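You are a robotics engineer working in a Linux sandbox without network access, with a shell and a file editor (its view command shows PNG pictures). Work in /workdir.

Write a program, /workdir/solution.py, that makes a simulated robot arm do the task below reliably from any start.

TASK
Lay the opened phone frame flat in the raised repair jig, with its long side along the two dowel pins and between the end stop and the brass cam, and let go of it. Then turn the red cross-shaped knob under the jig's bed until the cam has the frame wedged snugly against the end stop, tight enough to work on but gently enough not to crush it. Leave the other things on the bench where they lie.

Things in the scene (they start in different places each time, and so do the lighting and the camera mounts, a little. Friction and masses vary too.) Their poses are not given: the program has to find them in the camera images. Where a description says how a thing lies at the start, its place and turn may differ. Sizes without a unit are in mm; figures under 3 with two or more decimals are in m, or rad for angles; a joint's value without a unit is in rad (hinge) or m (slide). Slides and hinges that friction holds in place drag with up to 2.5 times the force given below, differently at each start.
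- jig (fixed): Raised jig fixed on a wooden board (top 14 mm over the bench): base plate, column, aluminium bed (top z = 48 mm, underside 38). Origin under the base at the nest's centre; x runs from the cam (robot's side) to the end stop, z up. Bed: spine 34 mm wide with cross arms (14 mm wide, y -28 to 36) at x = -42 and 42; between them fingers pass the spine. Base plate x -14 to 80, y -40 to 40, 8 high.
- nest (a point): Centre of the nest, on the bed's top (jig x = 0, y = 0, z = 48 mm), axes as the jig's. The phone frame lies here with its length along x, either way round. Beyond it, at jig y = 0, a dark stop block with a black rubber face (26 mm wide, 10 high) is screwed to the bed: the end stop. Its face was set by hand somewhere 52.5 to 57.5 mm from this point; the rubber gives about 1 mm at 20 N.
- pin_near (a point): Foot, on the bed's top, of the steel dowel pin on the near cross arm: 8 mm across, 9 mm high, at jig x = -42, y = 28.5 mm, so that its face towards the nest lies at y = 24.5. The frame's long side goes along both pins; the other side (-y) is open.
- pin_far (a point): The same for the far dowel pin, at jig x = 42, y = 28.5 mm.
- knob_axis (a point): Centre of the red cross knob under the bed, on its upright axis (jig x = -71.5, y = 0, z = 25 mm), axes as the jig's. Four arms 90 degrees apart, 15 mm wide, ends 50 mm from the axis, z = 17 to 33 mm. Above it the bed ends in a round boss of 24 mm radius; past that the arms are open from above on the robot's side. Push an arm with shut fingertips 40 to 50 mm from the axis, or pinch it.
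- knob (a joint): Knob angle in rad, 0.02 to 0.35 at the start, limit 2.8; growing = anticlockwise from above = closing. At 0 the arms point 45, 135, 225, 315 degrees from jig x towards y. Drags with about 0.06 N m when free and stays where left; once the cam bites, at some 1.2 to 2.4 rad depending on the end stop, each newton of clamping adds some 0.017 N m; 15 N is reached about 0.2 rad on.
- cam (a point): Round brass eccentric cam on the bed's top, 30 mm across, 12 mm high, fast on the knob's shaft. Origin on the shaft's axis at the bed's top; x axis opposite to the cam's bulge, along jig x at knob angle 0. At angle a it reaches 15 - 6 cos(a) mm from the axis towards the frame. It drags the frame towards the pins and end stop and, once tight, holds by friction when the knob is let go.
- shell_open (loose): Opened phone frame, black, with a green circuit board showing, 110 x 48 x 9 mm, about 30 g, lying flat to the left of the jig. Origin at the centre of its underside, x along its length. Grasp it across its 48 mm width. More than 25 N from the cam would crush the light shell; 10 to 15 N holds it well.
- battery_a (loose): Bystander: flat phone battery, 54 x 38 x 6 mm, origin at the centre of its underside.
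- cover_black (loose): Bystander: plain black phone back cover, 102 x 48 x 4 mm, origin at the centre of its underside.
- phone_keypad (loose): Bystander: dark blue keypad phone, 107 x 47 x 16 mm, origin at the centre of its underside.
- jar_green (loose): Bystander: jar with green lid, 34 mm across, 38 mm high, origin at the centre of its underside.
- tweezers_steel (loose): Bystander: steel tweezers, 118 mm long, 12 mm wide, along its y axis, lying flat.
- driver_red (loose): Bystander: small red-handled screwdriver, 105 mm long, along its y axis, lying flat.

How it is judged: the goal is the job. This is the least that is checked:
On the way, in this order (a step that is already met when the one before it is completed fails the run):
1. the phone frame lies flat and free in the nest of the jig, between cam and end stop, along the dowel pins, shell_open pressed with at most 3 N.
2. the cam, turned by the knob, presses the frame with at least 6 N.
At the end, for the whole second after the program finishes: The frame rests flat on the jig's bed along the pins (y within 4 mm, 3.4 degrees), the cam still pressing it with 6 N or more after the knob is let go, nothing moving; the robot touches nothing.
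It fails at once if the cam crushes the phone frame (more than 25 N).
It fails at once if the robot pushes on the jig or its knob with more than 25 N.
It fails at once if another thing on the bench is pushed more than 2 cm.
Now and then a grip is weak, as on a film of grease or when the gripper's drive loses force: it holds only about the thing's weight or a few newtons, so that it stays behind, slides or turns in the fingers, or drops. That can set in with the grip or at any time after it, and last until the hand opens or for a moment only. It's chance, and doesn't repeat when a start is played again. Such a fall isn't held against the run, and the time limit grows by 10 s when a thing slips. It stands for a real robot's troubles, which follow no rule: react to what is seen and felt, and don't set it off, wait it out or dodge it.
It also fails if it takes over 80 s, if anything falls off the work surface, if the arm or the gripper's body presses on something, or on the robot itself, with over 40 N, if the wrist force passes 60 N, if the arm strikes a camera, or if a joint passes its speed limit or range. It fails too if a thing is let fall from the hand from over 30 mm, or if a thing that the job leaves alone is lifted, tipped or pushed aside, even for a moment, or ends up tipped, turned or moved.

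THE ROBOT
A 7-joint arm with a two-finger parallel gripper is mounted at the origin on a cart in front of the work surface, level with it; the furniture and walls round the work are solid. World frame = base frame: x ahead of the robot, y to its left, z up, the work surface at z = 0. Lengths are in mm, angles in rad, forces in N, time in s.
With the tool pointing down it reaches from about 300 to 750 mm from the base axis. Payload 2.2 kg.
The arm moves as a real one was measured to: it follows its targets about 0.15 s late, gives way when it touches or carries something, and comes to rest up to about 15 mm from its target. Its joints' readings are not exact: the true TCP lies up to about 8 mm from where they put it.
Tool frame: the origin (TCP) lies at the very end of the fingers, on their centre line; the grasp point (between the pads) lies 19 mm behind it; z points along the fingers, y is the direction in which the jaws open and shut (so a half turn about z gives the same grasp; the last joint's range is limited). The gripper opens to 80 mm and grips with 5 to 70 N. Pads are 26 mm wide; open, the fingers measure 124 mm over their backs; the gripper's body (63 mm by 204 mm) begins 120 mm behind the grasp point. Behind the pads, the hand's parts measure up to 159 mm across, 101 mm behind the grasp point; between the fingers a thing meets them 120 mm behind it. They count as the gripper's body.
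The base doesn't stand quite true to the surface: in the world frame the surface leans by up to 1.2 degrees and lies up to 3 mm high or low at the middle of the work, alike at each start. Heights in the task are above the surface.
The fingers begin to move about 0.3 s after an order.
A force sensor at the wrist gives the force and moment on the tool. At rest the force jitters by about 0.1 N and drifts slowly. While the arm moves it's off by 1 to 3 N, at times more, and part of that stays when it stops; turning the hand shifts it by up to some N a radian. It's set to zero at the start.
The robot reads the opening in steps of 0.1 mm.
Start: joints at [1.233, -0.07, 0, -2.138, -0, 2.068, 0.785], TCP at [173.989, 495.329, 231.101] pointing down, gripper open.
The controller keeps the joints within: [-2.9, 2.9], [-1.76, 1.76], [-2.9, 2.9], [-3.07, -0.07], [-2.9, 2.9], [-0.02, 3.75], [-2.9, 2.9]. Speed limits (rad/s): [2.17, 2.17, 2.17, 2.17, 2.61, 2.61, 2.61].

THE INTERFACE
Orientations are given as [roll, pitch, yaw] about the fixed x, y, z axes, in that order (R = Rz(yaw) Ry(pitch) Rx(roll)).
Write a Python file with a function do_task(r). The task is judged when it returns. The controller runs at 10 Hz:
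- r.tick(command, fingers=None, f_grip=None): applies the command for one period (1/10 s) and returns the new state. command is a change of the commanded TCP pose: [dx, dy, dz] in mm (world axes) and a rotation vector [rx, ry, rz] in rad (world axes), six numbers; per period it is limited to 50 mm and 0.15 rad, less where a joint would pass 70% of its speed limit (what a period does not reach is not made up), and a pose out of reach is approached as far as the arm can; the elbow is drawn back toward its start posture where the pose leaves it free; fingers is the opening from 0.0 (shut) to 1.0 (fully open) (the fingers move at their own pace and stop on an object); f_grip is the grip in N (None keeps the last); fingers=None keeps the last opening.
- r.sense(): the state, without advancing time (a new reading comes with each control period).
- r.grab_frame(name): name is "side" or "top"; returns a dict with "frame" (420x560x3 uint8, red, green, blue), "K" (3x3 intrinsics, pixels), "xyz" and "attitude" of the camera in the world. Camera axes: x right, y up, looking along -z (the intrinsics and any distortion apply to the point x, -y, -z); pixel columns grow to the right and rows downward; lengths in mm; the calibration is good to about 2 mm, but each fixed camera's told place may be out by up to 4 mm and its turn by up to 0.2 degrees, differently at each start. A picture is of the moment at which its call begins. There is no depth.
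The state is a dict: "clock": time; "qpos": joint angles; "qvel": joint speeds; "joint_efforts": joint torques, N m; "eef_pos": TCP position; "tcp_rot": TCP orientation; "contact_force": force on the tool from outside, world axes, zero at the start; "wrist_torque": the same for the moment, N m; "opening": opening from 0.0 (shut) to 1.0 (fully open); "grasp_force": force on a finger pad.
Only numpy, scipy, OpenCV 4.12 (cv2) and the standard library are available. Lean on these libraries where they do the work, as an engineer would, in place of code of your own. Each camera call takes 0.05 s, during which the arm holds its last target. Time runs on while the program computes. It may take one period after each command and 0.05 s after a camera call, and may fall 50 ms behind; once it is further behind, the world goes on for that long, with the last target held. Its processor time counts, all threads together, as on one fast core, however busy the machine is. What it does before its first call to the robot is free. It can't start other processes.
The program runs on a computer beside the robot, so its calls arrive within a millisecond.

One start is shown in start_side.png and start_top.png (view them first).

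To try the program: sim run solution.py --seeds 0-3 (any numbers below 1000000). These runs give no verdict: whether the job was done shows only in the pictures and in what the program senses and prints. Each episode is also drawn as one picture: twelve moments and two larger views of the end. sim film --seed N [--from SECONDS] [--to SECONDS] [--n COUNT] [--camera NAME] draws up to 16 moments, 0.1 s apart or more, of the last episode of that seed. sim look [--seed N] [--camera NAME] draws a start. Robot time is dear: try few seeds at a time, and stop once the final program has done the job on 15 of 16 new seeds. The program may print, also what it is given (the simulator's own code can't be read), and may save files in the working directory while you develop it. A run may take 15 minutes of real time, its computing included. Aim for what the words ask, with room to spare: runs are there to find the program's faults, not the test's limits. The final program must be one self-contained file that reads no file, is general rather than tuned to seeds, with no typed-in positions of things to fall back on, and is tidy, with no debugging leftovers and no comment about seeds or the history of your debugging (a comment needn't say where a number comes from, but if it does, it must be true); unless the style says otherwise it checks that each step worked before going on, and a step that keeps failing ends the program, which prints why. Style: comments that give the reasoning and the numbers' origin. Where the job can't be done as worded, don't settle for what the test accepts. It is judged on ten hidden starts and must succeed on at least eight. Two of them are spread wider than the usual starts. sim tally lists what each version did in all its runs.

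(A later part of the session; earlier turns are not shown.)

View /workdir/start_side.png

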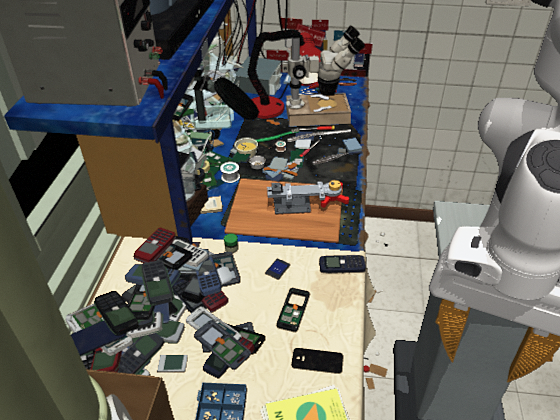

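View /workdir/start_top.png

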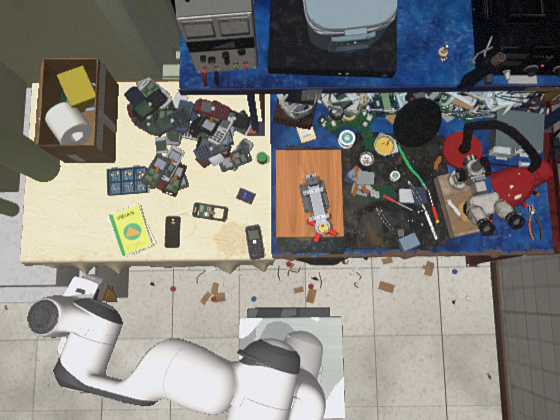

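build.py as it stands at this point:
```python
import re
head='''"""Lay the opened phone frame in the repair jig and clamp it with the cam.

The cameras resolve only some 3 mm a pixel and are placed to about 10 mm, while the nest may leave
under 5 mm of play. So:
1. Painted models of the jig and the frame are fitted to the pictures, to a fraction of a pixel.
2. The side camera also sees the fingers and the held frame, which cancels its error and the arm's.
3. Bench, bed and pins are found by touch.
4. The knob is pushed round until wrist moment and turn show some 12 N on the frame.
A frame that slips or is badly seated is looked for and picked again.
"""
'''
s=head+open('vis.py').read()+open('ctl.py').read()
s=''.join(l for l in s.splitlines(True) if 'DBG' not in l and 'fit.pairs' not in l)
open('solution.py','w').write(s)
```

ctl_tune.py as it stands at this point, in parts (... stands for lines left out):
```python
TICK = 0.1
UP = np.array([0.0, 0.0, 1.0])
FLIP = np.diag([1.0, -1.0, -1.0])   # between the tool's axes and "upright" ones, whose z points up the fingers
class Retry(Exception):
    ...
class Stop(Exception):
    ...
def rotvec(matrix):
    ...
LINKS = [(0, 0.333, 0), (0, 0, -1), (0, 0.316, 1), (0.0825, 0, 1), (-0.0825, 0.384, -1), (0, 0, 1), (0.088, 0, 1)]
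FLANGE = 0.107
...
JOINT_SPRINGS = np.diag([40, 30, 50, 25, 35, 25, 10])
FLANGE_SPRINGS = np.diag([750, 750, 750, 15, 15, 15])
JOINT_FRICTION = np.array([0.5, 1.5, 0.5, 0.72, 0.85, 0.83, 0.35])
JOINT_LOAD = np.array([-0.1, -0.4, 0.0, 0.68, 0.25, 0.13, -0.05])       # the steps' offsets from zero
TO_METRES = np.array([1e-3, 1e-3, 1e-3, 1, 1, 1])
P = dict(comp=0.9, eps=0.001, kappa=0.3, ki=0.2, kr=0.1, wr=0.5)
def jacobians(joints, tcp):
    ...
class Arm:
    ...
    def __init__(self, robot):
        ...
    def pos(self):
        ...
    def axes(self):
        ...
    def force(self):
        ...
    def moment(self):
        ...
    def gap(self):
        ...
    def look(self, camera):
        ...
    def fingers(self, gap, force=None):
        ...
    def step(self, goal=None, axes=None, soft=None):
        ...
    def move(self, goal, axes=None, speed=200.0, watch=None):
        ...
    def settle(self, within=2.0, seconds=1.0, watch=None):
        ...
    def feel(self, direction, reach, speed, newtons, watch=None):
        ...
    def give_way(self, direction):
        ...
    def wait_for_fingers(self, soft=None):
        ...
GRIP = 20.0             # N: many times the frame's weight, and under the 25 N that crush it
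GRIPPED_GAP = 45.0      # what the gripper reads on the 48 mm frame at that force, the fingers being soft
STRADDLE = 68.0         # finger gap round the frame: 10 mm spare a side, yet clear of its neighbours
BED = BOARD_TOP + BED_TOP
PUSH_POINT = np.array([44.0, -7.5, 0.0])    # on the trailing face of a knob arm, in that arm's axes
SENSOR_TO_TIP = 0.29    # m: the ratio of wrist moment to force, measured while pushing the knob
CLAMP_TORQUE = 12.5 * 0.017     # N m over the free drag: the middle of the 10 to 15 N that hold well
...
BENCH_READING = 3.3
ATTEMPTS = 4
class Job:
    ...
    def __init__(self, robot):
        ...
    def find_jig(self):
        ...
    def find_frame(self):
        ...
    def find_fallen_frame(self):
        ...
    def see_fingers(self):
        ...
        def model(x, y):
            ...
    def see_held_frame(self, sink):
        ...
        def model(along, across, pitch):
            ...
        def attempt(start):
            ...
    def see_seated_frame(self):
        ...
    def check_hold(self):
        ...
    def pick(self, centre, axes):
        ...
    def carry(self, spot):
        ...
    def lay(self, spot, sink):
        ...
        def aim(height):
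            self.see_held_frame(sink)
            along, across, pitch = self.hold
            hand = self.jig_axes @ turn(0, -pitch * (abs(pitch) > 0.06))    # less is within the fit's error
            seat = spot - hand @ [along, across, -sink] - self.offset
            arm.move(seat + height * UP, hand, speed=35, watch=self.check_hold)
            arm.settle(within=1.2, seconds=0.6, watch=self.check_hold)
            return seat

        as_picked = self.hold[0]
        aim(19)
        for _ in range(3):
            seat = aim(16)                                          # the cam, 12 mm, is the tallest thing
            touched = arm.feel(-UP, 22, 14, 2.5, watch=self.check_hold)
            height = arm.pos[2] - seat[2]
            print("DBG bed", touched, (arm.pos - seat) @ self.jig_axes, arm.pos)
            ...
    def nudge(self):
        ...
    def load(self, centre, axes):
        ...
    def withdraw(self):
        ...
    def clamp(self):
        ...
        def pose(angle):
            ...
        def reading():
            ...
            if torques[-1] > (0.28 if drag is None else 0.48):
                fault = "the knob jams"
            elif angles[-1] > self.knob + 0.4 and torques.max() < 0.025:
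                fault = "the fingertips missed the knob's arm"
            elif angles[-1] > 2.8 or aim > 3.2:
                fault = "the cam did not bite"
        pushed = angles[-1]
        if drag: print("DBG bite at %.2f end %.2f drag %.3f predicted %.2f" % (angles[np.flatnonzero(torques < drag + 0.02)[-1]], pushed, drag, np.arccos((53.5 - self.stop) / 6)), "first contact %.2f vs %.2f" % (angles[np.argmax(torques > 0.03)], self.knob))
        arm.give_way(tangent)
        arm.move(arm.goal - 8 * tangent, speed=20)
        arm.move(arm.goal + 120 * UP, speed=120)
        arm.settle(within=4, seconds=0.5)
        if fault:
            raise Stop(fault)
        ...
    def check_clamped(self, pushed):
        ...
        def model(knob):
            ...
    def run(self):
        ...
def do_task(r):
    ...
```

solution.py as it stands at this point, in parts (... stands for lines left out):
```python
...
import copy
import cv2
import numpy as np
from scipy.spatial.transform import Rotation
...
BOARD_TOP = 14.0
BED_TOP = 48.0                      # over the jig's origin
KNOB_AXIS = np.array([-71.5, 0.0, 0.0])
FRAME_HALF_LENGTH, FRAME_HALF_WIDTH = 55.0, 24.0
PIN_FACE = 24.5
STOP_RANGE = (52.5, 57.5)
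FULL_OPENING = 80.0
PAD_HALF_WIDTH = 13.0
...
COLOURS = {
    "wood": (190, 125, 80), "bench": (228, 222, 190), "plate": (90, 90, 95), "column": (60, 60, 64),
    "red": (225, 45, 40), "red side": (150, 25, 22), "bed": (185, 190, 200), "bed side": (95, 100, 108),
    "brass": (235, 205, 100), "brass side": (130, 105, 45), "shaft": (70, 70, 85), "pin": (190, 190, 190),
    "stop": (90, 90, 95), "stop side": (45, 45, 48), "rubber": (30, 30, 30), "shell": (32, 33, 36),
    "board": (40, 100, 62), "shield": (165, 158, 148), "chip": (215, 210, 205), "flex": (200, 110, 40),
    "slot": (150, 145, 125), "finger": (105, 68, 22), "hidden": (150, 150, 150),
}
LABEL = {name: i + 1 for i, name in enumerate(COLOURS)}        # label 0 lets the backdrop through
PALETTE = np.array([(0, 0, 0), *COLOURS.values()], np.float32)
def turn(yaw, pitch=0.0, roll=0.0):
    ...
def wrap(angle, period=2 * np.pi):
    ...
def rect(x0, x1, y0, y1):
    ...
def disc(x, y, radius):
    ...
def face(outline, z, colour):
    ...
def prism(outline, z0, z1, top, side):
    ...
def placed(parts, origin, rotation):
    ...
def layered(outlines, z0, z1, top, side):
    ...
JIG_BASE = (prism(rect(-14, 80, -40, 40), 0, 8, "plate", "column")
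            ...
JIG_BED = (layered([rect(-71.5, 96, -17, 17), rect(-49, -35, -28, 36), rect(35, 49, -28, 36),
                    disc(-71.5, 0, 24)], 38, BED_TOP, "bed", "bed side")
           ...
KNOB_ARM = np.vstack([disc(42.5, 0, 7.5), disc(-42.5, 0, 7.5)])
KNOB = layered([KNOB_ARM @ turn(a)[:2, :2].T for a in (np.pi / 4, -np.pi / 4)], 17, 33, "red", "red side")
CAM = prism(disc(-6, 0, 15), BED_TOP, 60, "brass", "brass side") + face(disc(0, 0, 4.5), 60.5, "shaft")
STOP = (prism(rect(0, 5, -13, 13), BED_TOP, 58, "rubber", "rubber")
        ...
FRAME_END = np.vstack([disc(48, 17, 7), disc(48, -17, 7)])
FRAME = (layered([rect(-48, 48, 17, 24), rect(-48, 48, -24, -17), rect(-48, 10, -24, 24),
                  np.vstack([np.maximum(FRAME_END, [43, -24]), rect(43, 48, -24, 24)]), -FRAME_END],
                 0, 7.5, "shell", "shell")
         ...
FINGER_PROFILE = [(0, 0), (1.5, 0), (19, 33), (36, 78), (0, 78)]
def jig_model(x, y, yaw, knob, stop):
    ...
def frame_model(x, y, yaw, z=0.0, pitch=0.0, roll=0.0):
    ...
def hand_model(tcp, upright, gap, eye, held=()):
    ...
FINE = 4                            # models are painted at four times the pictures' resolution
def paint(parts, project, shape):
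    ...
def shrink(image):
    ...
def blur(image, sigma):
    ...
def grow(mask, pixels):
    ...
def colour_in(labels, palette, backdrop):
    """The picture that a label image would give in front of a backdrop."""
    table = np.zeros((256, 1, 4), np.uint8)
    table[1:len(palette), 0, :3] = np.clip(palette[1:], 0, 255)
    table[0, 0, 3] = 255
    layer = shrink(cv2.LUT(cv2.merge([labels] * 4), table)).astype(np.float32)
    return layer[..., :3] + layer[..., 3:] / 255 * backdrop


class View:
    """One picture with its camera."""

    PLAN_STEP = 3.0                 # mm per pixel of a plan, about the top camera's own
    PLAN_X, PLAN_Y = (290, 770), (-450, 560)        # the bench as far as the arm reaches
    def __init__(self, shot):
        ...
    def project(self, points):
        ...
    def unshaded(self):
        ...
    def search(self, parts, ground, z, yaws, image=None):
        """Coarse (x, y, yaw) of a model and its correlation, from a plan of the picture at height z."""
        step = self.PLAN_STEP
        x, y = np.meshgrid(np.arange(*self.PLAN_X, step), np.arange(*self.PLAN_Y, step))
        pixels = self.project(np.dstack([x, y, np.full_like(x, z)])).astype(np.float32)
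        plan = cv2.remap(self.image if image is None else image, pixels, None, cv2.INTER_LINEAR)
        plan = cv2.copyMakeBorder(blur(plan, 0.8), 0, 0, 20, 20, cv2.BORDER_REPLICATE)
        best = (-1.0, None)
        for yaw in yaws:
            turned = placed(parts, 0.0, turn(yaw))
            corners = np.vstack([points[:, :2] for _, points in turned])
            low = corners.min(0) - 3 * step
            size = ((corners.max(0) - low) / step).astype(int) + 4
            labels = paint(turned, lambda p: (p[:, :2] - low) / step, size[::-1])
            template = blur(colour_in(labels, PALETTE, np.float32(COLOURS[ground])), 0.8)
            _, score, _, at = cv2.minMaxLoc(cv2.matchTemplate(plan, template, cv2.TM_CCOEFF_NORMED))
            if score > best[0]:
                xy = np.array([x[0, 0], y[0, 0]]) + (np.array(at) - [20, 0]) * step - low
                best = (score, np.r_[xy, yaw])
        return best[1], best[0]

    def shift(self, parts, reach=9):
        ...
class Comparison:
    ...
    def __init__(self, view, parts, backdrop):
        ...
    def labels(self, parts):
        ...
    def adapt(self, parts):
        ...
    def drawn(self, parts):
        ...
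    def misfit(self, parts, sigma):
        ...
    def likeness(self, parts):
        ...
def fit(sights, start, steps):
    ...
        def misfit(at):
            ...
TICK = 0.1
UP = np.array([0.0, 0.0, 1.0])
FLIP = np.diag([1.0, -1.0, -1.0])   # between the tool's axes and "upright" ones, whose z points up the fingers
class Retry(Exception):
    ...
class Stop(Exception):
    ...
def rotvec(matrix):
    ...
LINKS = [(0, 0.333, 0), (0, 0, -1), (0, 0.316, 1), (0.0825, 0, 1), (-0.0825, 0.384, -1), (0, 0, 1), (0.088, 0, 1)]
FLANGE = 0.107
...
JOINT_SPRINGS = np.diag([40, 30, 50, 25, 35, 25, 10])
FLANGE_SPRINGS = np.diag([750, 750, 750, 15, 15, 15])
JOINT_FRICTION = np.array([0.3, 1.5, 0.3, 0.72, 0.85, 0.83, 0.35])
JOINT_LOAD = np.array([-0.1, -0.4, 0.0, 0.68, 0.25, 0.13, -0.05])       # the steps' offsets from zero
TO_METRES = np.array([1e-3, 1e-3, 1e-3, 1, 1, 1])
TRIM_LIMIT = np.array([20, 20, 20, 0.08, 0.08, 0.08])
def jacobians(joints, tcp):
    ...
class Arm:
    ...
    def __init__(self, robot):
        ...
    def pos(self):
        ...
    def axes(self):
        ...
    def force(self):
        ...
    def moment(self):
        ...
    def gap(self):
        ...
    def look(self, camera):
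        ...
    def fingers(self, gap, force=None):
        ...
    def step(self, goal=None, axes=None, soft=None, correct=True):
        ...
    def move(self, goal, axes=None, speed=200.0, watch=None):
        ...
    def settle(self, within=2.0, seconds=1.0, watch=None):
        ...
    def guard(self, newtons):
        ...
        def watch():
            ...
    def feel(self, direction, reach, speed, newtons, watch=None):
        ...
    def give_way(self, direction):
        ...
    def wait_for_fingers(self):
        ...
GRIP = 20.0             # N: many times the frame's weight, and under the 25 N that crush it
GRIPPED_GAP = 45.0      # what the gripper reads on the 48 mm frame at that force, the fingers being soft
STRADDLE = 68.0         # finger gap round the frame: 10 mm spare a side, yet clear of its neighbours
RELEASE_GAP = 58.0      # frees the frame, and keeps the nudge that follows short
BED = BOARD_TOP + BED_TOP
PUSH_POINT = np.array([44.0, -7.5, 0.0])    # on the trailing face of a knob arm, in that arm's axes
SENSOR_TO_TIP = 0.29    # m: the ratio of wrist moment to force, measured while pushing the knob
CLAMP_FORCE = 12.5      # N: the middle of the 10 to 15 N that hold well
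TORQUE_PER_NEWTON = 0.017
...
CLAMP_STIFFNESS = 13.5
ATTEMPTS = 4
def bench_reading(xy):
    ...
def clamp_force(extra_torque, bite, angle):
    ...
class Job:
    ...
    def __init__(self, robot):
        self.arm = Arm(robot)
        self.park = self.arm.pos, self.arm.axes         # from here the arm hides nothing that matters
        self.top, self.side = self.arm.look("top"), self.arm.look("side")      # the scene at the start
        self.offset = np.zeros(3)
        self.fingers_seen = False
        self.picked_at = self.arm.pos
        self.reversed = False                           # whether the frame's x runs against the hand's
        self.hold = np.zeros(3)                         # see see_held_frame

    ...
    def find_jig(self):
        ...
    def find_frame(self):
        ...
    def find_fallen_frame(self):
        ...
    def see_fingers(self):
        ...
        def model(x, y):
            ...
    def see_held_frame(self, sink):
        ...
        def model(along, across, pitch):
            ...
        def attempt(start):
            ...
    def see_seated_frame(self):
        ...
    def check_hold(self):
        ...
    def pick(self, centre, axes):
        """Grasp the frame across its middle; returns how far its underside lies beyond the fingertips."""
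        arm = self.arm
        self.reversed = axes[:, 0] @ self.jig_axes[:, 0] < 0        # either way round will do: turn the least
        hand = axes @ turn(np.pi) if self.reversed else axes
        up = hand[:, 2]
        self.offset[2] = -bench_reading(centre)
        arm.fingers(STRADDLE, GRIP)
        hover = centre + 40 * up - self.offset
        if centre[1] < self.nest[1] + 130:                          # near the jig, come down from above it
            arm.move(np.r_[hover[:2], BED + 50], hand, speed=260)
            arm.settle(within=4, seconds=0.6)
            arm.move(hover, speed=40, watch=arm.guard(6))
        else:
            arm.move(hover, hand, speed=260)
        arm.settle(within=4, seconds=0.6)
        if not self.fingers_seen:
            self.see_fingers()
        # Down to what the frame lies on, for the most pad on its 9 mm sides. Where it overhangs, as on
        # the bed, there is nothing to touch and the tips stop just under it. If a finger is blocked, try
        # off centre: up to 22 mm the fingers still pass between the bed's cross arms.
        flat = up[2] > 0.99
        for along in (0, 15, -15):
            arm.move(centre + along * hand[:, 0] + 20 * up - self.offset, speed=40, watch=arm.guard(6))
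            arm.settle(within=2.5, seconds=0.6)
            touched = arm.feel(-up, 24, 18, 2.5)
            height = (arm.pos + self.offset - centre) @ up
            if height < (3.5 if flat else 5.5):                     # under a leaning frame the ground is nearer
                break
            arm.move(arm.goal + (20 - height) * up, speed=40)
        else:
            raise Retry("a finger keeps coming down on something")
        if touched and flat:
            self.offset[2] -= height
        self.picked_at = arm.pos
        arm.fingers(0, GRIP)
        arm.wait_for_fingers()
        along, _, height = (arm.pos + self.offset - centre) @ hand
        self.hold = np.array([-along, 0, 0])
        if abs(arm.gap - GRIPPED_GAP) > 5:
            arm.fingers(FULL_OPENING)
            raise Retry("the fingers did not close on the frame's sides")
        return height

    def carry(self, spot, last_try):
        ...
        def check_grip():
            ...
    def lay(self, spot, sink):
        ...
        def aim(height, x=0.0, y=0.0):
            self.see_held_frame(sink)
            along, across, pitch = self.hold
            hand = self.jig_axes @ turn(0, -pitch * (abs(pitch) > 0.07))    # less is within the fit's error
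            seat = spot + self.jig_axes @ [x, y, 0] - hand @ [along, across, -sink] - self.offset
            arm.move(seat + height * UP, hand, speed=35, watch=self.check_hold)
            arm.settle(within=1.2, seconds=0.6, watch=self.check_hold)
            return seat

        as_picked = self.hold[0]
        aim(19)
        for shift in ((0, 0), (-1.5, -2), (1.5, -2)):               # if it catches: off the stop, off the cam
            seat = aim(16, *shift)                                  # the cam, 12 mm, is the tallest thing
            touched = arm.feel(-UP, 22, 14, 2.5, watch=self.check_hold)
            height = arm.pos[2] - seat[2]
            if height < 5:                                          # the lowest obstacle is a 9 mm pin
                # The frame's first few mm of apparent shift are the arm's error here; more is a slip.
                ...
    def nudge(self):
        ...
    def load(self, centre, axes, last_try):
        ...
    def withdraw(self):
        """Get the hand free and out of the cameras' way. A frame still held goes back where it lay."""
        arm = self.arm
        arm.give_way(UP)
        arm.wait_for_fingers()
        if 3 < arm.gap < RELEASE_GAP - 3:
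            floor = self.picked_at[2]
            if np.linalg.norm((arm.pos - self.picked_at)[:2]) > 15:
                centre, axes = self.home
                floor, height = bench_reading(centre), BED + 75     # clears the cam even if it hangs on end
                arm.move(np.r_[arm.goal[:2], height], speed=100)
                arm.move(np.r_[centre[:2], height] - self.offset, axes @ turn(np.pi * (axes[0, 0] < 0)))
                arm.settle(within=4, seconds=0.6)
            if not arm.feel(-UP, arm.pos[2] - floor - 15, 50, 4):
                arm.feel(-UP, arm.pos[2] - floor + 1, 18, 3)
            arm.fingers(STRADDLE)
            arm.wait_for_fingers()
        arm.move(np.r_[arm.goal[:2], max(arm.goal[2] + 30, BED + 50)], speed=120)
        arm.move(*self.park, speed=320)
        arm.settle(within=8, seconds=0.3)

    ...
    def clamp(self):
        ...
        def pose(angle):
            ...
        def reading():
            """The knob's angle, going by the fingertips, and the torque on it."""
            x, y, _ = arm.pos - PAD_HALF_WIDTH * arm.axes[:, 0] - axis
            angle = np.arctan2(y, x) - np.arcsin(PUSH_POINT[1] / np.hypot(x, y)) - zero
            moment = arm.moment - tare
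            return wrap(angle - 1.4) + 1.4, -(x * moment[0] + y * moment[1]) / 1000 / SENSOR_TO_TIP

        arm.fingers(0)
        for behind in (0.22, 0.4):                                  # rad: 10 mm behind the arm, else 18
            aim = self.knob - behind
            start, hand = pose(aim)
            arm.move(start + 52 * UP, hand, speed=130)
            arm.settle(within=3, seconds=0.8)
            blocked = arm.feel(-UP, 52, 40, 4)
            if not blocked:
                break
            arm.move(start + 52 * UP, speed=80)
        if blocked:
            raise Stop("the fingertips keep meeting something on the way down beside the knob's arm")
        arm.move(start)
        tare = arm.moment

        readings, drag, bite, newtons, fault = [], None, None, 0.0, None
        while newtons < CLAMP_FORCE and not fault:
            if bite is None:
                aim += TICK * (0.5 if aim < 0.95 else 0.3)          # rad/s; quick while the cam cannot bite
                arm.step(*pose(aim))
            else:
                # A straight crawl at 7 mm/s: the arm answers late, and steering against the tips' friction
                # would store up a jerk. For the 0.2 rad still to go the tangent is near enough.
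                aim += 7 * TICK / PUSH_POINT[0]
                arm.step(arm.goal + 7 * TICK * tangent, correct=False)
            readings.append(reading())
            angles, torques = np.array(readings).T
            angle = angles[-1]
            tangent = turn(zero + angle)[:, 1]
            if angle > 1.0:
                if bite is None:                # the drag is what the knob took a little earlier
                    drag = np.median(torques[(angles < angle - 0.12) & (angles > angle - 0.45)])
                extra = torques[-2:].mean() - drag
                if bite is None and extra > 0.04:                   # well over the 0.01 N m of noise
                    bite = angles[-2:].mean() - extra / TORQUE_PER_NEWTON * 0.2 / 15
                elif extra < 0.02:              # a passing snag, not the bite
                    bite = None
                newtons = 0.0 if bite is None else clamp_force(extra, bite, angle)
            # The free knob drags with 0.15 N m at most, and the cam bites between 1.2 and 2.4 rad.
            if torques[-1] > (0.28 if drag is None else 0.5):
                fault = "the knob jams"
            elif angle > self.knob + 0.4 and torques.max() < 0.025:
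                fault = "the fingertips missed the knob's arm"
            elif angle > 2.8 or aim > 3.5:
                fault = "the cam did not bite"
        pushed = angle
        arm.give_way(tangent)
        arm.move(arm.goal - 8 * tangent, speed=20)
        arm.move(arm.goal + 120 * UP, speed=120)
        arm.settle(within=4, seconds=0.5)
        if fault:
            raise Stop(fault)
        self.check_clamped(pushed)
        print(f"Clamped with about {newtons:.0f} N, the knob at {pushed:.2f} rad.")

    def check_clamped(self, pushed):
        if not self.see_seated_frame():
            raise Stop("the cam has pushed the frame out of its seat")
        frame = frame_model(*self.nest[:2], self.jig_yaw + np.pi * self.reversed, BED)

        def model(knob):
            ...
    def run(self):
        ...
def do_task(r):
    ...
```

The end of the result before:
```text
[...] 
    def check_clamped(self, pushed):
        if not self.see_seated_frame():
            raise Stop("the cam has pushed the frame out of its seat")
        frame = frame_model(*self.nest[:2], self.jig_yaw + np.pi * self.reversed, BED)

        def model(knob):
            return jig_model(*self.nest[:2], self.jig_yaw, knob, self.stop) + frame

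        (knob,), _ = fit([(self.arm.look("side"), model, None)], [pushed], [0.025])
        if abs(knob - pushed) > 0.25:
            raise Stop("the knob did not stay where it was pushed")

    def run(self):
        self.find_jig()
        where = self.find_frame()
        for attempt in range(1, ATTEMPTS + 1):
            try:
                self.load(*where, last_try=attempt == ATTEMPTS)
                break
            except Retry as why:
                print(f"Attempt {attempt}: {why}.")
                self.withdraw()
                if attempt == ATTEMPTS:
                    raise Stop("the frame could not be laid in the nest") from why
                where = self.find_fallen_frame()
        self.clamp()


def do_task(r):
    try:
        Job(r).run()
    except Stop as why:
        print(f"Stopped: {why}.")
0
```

```bash
cd /workdir; python3 - <<'E'
def rep(s,a,b):
    assert s.count(a)==1,(s.count(a),a); return s.replace(a,b)
s=open('ctl.py').read()
s=rep(s,"touched = arm.feel(-UP, 22, 14,","arm.feel(-UP, 22, 14,")
s=rep(s,'"DBG bed", touched,','"DBG bed",')
s=rep(s,"arm.fingers(FULL_OPENING)\n            raise","arm.fingers(STRADDLE)\n            raise")
s=rep(s,"            if height < 5:                                          # the lowest obstacle is a 9 mm pin\n",
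"            # The lowest obstacle is a 9 mm pin. No touch at all means that a weak grip let it slide up.\n            if height < 5:\n")
s=rep(s,"        pushed = angle\n","")
s=rep(s,"self.check_clamped(pushed)","self.check_clamped(angle)").replace("{pushed:.2f}","{angle:.2f}").replace("[-1]], pushed,","[-1]], angle,")
s=rep(s,"# see see_held_frame","# the held frame's place along and across the hand, pitch")
open('ctl.py','w').write(s)
s=open('vis.py').read()
s=rep(s,"        plan = cv2.copyMakeBorder(blur(plan, 0.8), 0, 0, 20, 20, cv2.BORDER_REPLICATE)\n","        plan = blur(plan, 0.8)\n")
s=rep(s,"(np.array(at) - [20, 0]) * step","np.array(at) * step")
s=rep(s,"(290, 770), (-450, 560)","(260, 800), (-450, 560)")
s=rep(s,"# the bench as far as the arm reaches","# the bench within the arm's reach, with a margin")
open('vis.py','w').write(s)
E
python3 build.py; sed -n 300,620p solution.py; sim run solution.py --seeds 100-105
```

```text
            comparison.adapt(model(*values))
        error = misfit(values)
        slopes = np.stack([(misfit(values + n) - misfit(values - n)) / 2 for n in nudges], 1)
        weight = 1 / np.sqrt(1 + (error / 20) ** 2)         # glints and shadow edges count for less
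        move = np.linalg.lstsq(slopes * weight[:, None], -error * weight, rcond=1e-3)[0]
        values += np.clip(move, -5, 5) @ nudges
    return values, min(c.likeness(model(*values)) for c, model in pairs)


# ---------------------------------------------------------------- arm
TICK = 0.1
UP = np.array([0.0, 0.0, 1.0])
FLIP = np.diag([1.0, -1.0, -1.0])   # between the tool's axes and "upright" ones, whose z points up the fingers


class Retry(Exception):
    """The frame did not get into the nest; look for it and start again."""


class Stop(Exception):
    """The job cannot be finished safely."""


def rotvec(matrix):
    return Rotation.from_matrix(matrix).as_rotvec()


# The arm's links (modified Denavit-Hartenberg a and d in m, twist in quarter turns): those of a Franka
# arm, whose joint ranges this one has. They reproduce the TCP that it reports.
LINKS = [(0, 0.333, 0), (0, 0, -1), (0, 0.316, 1), (0.0825, 0, 1), (-0.0825, 0.384, -1), (0, 0, 1), (0.088, 0, 1)]
FLANGE = 0.107
# Its servo acts as springs at the joints and at the flange, against dry friction (N m) in every joint.
# With these usual Franka gains, logged moves showed friction steps of the sizes below
# (those of joints 1 and 3 were blurred, and are set low enough not to hunt).
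JOINT_SPRINGS = np.diag([40, 30, 50, 25, 35, 25, 10])
FLANGE_SPRINGS = np.diag([750, 750, 750, 15, 15, 15])
JOINT_FRICTION = np.array([0.3, 1.5, 0.3, 0.72, 0.85, 0.83, 0.35])
JOINT_LOAD = np.array([-0.1, -0.4, 0.0, 0.68, 0.25, 0.13, -0.05])       # the steps' offsets from zero
TO_METRES = np.array([1e-3, 1e-3, 1e-3, 1, 1, 1])
TRIM_LIMIT = np.array([20, 20, 20, 0.08, 0.08, 0.08])


def jacobians(joints, tcp):
    """The Jacobians of the TCP and of the flange, in m and rad."""
    rotation, origin, axes, origins = np.eye(3), np.zeros(3), [], []
    for (a, d, twist), angle in zip(LINKS, joints):
        origin = origin + a * rotation[:, 0]
        rotation = rotation @ Rotation.from_euler("XZ", [twist * np.pi / 2, angle]).as_matrix()
        origin = origin + d * rotation[:, 2]
        axes.append(rotation[:, 2])
        origins.append(origin)
    axes, origins = np.array(axes), np.array(origins)
    return [np.vstack([np.cross(axes, point - origins).T, axes.T])
            for point in (tcp / 1000, origin + FLANGE * axes[-1])]


class Arm:
    """Follows goals to about 1 mm. Left to itself, each joint sticks in turn and the tips stray by 4 mm."""

    def __init__(self, robot):
        self.robot = robot
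        self.state = robot.sense()
        self.goal, self.goal_axes = self.pos, self.axes
        self.sent, self.sent_axes = self.pos, self.axes
        self.past = [(self.goal, self.goal_axes)] * 2
        self.trim = np.zeros(6)         # integrated error, mm and rad
        self.heading = np.zeros(7)      # the way each joint is meant to slide, -1 to 1
        self.grip = {}

    @property
    def pos(self):
        return np.array(self.state["eef_pos"])

    @property
    def axes(self):
        return Rotation.from_euler("xyz", self.state["tcp_rot"]).as_matrix() @ FLIP

    @property
    def force(self):
        return np.array(self.state["contact_force"])

    @property
    def moment(self):
        return np.array(self.state["wrist_torque"])

    @property
    def gap(self):
        return self.state["opening"] * FULL_OPENING

    def look(self, camera):
        self.state = self.robot.sense()
        return View(self.robot.grab_frame(camera))

    def fingers(self, gap, force=None):
        self.grip = {"fingers": gap / FULL_OPENING, "f_grip": force}

    def step(self, goal=None, axes=None, soft=None, correct=True):
        """One period towards a goal.

        Errors are left alone along `soft`, or altogether without `correct`, so that contact stays gentle.
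        """
        goal = self.goal if goal is None else np.array(goal, float)
        axes = self.goal_axes if axes is None else axes
        # The arm runs 0.15 s late, so it is due between the last goal but one and the one before that.
        (older, older_axes), (old, _) = self.past
        error = correct * np.r_[(older + old) / 2 - self.pos, rotvec(older_axes @ self.axes.T)]
        if soft is not None:
            error[:3] -= soft * (error[:3] @ soft)
        advance = np.r_[goal - self.goal, rotvec(axes @ self.goal_axes.T)]
        # That holds only roughly in fast moves (over 8 mm or 0.05 rad a period), so the error fades there.
        error /= 1 + np.sum((advance / [8, 8, 8, 0.05, 0.05, 0.05]) ** 2)
        self.trim = np.clip(self.trim + 0.1 * error, -TRIM_LIMIT, TRIM_LIMIT)

        # Lead each joint by the stretch of spring that its friction takes up in the way it should go.
        # A wish of half a milliradian settles that way; leading by 95 % keeps the joint from hunting.
        tip, flange = jacobians(self.state["qpos"], self.pos)
        wish = np.linalg.pinv(tip) @ ((advance + 0.5 * error) * TO_METRES)
        self.heading = np.clip(self.heading + wish / 0.0005, -1, 1)
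        stretch = np.linalg.solve(JOINT_SPRINGS + flange.T @ FLANGE_SPRINGS @ flange,
                                  JOINT_LOAD + 0.95 * JOINT_FRICTION * self.heading)
        lead = self.trim + tip @ stretch / TO_METRES

        send, send_axes = goal + lead[:3], Rotation.from_rotvec(lead[3:]).as_matrix() @ axes
        self.state = self.robot.tick(np.r_[send - self.sent, rotvec(send_axes @ self.sent_axes.T)], **self.grip)
        self.sent, self.sent_axes = send, send_axes
        self.past = [self.past[1], (goal, axes)]
        self.goal, self.goal_axes = goal, axes

    def move(self, goal, axes=None, speed=200.0, watch=None):
        """A straight move, eased at both ends, at a mean speed in mm/s; `watch` is called every period."""
        start, start_axes = self.goal, self.goal_axes
        swing = np.zeros(3) if axes is None else rotvec(axes @ start_axes.T)
        # Easing peaks at 1.5 times the mean: 0.95 rad/s keeps a turn under the 0.15 rad a period allows.
        seconds = max(np.linalg.norm(goal - start) / speed, np.linalg.norm(swing) / 0.95, 0.4)
        for u in np.linspace(0, 1, int(np.ceil(seconds / TICK)) + 1)[1:]:
            u = u * u * (3 - 2 * u)
            self.step(start + u * (goal - start), Rotation.from_rotvec(u * swing).as_matrix() @ start_axes)
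            if watch:
                watch()

    def settle(self, within=2.0, seconds=1.0, watch=None):
        for _ in range(int(seconds / TICK)):
            before = self.pos
            self.step()
            if watch:
                watch()
            if np.linalg.norm(self.pos - self.goal) < within and np.linalg.norm(self.pos - before) < 0.6:
                return

    def guard(self, newtons):
        """A `watch` for moves without a turn that gives up on meeting something."""
        tare = self.force

        def watch():
            if np.linalg.norm(self.force - tare) > newtons:
                raise Retry("the hand met something on its way")
        return watch

    def feel(self, direction, reach, speed, newtons, watch=None):
        """Advance until something resists with `newtons` (True) or `reach` mm are covered (False)."""
        start, tare = self.goal, self.force
        touched = False
        while not touched and (self.pos - start) @ direction < reach - 1.5 * speed * TICK:
            if (self.goal - start) @ direction > reach + 20:
                break
            self.step(self.goal + direction * speed * TICK, soft=direction)
            touched = (tare - self.force) @ direction > newtons
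            if watch:
                watch()
        self.give_way(direction)
        return touched

    def give_way(self, direction):
        """Take the target back to where the arm is along a direction, so that it stops pressing."""
        self.goal = self.goal + direction * ((self.pos - self.goal) @ direction)
        self.past = [(self.goal, self.goal_axes)] * 2
        self.step(soft=direction)

    def wait_for_fingers(self):
        """Stand still, held by the joints' friction, until the fingers have stopped."""
        for tick in range(25):
            before = self.gap
            self.state = self.robot.tick(np.zeros(6), **self.grip)
            if tick >= 5 and abs(self.gap - before) < 0.25:       # they start 0.3 s after the order
                break
        self.goal = self.pos
        self.past = [(self.goal, self.goal_axes)] * 2


# ---------------------------------------------------------------- the job
GRIP = 20.0             # N: many times the frame's weight, and under the 25 N that crush it
GRIPPED_GAP = 45.0      # what the gripper reads on the 48 mm frame at that force, the fingers being soft
STRADDLE = 68.0         # finger gap round the frame: 10 mm spare a side, yet clear of its neighbours
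RELEASE_GAP = 58.0      # frees the frame, and keeps the nudge that follows short
BED = BOARD_TOP + BED_TOP
PUSH_POINT = np.array([44.0, -7.5, 0.0])    # on the trailing face of a knob arm, in that arm's axes
SENSOR_TO_TIP = 0.29    # m: the ratio of wrist moment to force, measured while pushing the knob
CLAMP_FORCE = 12.5      # N: the middle of the 10 to 15 N that hold well
TORQUE_PER_NEWTON = 0.017
# N per mm of the cam's advance: 15 N come 0.2 rad after the bite, which at mid-range is 1.1 mm.
CLAMP_STIFFNESS = 13.5
ATTEMPTS = 4


def bench_reading(xy):
    """The joints' reading of z with the fingertips on the bench, which leans alike at each start.

    A fit to touches left of the jig, levelling out at what touches of the bed gave. It is good to
    about 1 mm, and each pick corrects it by its own touch.
    """
    return max(2.8, 3.7 + 0.008 * (xy[0] - 500) + 0.017 * (xy[1] - 230))


def clamp_force(extra_torque, bite, angle):
    """The cam's force on the frame, from the torque over the free drag and from the turn since the bite.

    The first misleads as the cam's friction varies, the second as the fingertips give and roll, so the
    two are averaged. The turn may move the result by a quarter at most.
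    """
    by_torque = extra_torque / TORQUE_PER_NEWTON
    by_turn = CLAMP_STIFFNESS * 6 * (np.cos(bite) - np.cos(angle))
    return float(np.clip((by_torque + by_turn) / 2, 0.8 * by_torque, 1.25 * by_torque))


class Job:
    """Places of things are kept as the side camera sees them, with heights over the bench.

    That camera also sees the fingers at work, so its own error and the arm's drop out together:
    `offset` is where it sees the TCP less where the joints put it.
    """

    def __init__(self, robot):
        self.arm = Arm(robot)
        self.park = self.arm.pos, self.arm.axes         # from here the arm hides nothing that matters
        self.top, self.side = self.arm.look("top"), self.arm.look("side")      # the scene at the start
        self.offset = np.zeros(3)
        self.fingers_seen = False
        self.picked_at = self.arm.pos
        self.reversed = False                           # whether the frame's x runs against the hand's
        self.hold = np.zeros(3)                         # the held frame's place along and across the hand, pitch

    # ------------------------------------------------------------ finding things
    def find_jig(self):
        rough, _ = self.top.search(jig_model(0, 0, 0, 0.2, 55), "wood", BED - 4, np.radians(range(-48, 49, 6)))
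        above, like_top = fit([(self.top, jig_model, None)], [*rough, 0.2, 55], [1, 1, 0.012, 0.025, 1])
        # The yaw is kept from the top camera: seen from the side, the bench's lean looks like a turn.
        start = above + np.r_[self.side.shift(jig_model(*above))[0], 0, 0, 0]
        aside, like_side = fit([(self.side, jig_model, None)], start, [1, 1, 0, 0.025, 1])
        if min(like_top, like_side) < 0.55:
            raise Stop("the jig was not recognised")
        self.nest, self.jig_yaw, self.jig_axes = np.r_[aside[:2], BED], aside[2], turn(aside[2])
        self.knob = (above[3] + aside[3]) / 2
        self.stop = np.clip((above[4] + aside[4]) / 2, *STOP_RANGE)
        self.cam_face = KNOB_AXIS[0] + 15 - 6 * np.cos(self.knob)
        self.side_less_top = np.r_[aside[:2] - above[:2], 0]

    def find_frame(self):
        """The frame as it lies at the start, flat on the bench: its underside's centre and its axes."""
        rough, _ = self.top.search(FRAME, "bench", 6, np.radians(range(0, 360, 6)))
        above, like_top = fit([(self.top, frame_model, None)], rough, [1, 1, 0.02])
        start = above + np.r_[self.side.shift(frame_model(*above))[0], 0]
        aside, like_side = fit([(self.side, frame_model, None)], start, [1, 1, 0])
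        if min(like_top, like_side) < 0.7:
            raise Stop("the phone frame was not recognised")
        self.home = np.r_[aside[:2], 0], turn(aside[2])
        disagreement = np.r_[aside[:2] - above[:2], 0]
        self.offset = disagreement / 2                  # first guess: the truth lies between the cameras
        self.side_less_top = (self.side_less_top + disagreement) / 2
        return self.home

    def find_fallen_frame(self):
        """The frame wherever it now lies, perhaps on the jig or askew on an edge, from both cameras."""
        top, side = self.arm.look("top"), self.arm.look("side")
        # Search only what has changed and where the frame first lay: the scrap pile has look-alikes.
        changed = np.abs(blur(top.image - self.top.image, 0.8)).max(2) > 28
        changed = cv2.morphologyEx(np.uint8(changed), cv2.MORPH_CLOSE, np.ones((5, 5), np.uint8)) > 0
        top.eye = top.eye + self.side_less_top
        first_place = shrink(np.float32(paint(placed(FRAME, *self.home), top.project, changed.shape) > 0))
        searched = np.where((changed | grow(first_place > 0, 1))[..., None], top.image,
                            np.float32(COLOURS["bench"]))
        (x, y, yaw), _ = top.search(FRAME, "bench", 6, np.radians(range(0, 360, 6)), searched)

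        # It lies somewhere on the top camera's ray; the side camera tells at which height.
        ray = np.array([x, y, 6]) - top.eye
        guesses = [[*(top.eye + ray * (z + 6 - top.eye[2]) / ray[2])[:2], yaw, z, 0, 0]
                   for z in range(0, 76, 5)]
        start = max(guesses, key=lambda pose: side.shift(frame_model(*pose), 2)[1])
        sights = [(top, frame_model, None), (side, frame_model, None)]
        for _ in range(2):
            start, likeness = fit(sights, start, [1, 1, 0.02, 1, 0.02, 0.04])
        x, y, yaw, z, pitch, roll = start
        if likeness < 0.7 or max(abs(pitch), abs(roll)) > 0.6:
            raise Stop("the frame is not to be seen lying face up where it can be grasped")
        # Tilts of a few degrees are within the cameras' error, and so are small steps from a known level.
        pitch, roll = pitch * (abs(pitch) > 0.05), roll * (abs(roll) > 0.1)
        for level in (0.0, BOARD_TOP, BED):
            if abs(z - level) < 3.5 and not (pitch or roll):
                z = level
        return np.array([x, y, z]), turn(yaw, pitch, roll)

    def see_fingers(self):
        """Correct `offset` from the open fingers; their brown stands out once shadows are removed."""
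        arm = self.arm
        side = arm.look("side").unshaded()

        def model(x, y):
            return hand_model(arm.pos + self.offset + [x, y, 0], arm.axes, arm.gap, side.eye)

        start, score = side.shift(model(0, 0))
        seen, likeness = fit([(side, model, None)], start, [1, 1])
        if score < 0.5:
            raise Retry("the fingers were not recognised")
        self.offset[:2] += seen
        self.fingers_seen = True

    def see_held_frame(self, sink):
        """Update `hold`: where the frame's centre lies along and across the hand, and its pitch.

        One camera cannot tell how far the frame has sunk, so that is taken from the pick. Should it have
        sunk since, it looks nearer to the pins than it is, which errs towards the nest's open side.
        """
seed 100: ran (32.1 s, 0.5 s of it while the program computed)
  peaks (forces smoothed over 0.04 s; joint_speed as a share of its limit): {'wrist_N': 9.28, 'joint_speed': 0.41}
  printed:
    Clamped with about 13 N, the knob at 2.43 rad.
seed 101: ran (30.0 s, 0.4 s of it while the program computed)
  peaks (forces smoothed over 0.04 s; joint_speed as a share of its limit): {'wrist_N': 8.63, 'joint_speed': 0.42}
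  printed:
    Clamped with about 13 N, the knob at 1.77 rad.
seed 102: ran (30.32 s, 0.53 s of it while the program computed)
  peaks (forces smoothed over 0.04 s; joint_speed as a share of its limit): {'wrist_N': 7.63, 'joint_speed': 0.4}
  printed:
    Clamped with about 13 N, the knob at 2.15 rad.
seed 103: ran (41.86 s, 0.86 s of it while the program computed)
  peaks (forces smoothed over 0.04 s; joint_speed as a share of its limit): {'wrist_N': 8.55, 'joint_speed': 0.46}
  printed:
    Attempt 1: the grip feels weak.
    Clamped with about 13 N, the knob at 2.39 rad.
seed 104: ran (29.09 s, 0.49 s of it while the program computed)
  peaks (forces smoothed over 0.04 s; joint_speed as a share of its limit): {'wrist_N': 7.07, 'joint_speed': 0.4}
  printed:
    Clamped with about 13 N, the knob at 1.87 rad.
seed 105: ran (30.34 s, 0.54 s of it while the program computed)
  peaks (forces smoothed over 0.04 s; joint_speed as a share of its limit): {'wrist_N': 8.92, 'joint_speed': 0.41}
  printed:
    Clamped with about 13 N, the knob at 1.90 rad.
seed 100 drawn, picture: /workdir/pics/film_40_100.png
seed 101 drawn, picture: /workdir/pics/film_40_101.png
seed 102 drawn, picture: /workdir/pics/film_40_102.png
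seed 103 drawn, picture: /workdir/pics/film_40_103.png
seed 104 drawn, picture: /workdir/pics/film_40_104.png
seed 105 drawn, picture: /workdir/pics/film_40_105.png
6 run
```

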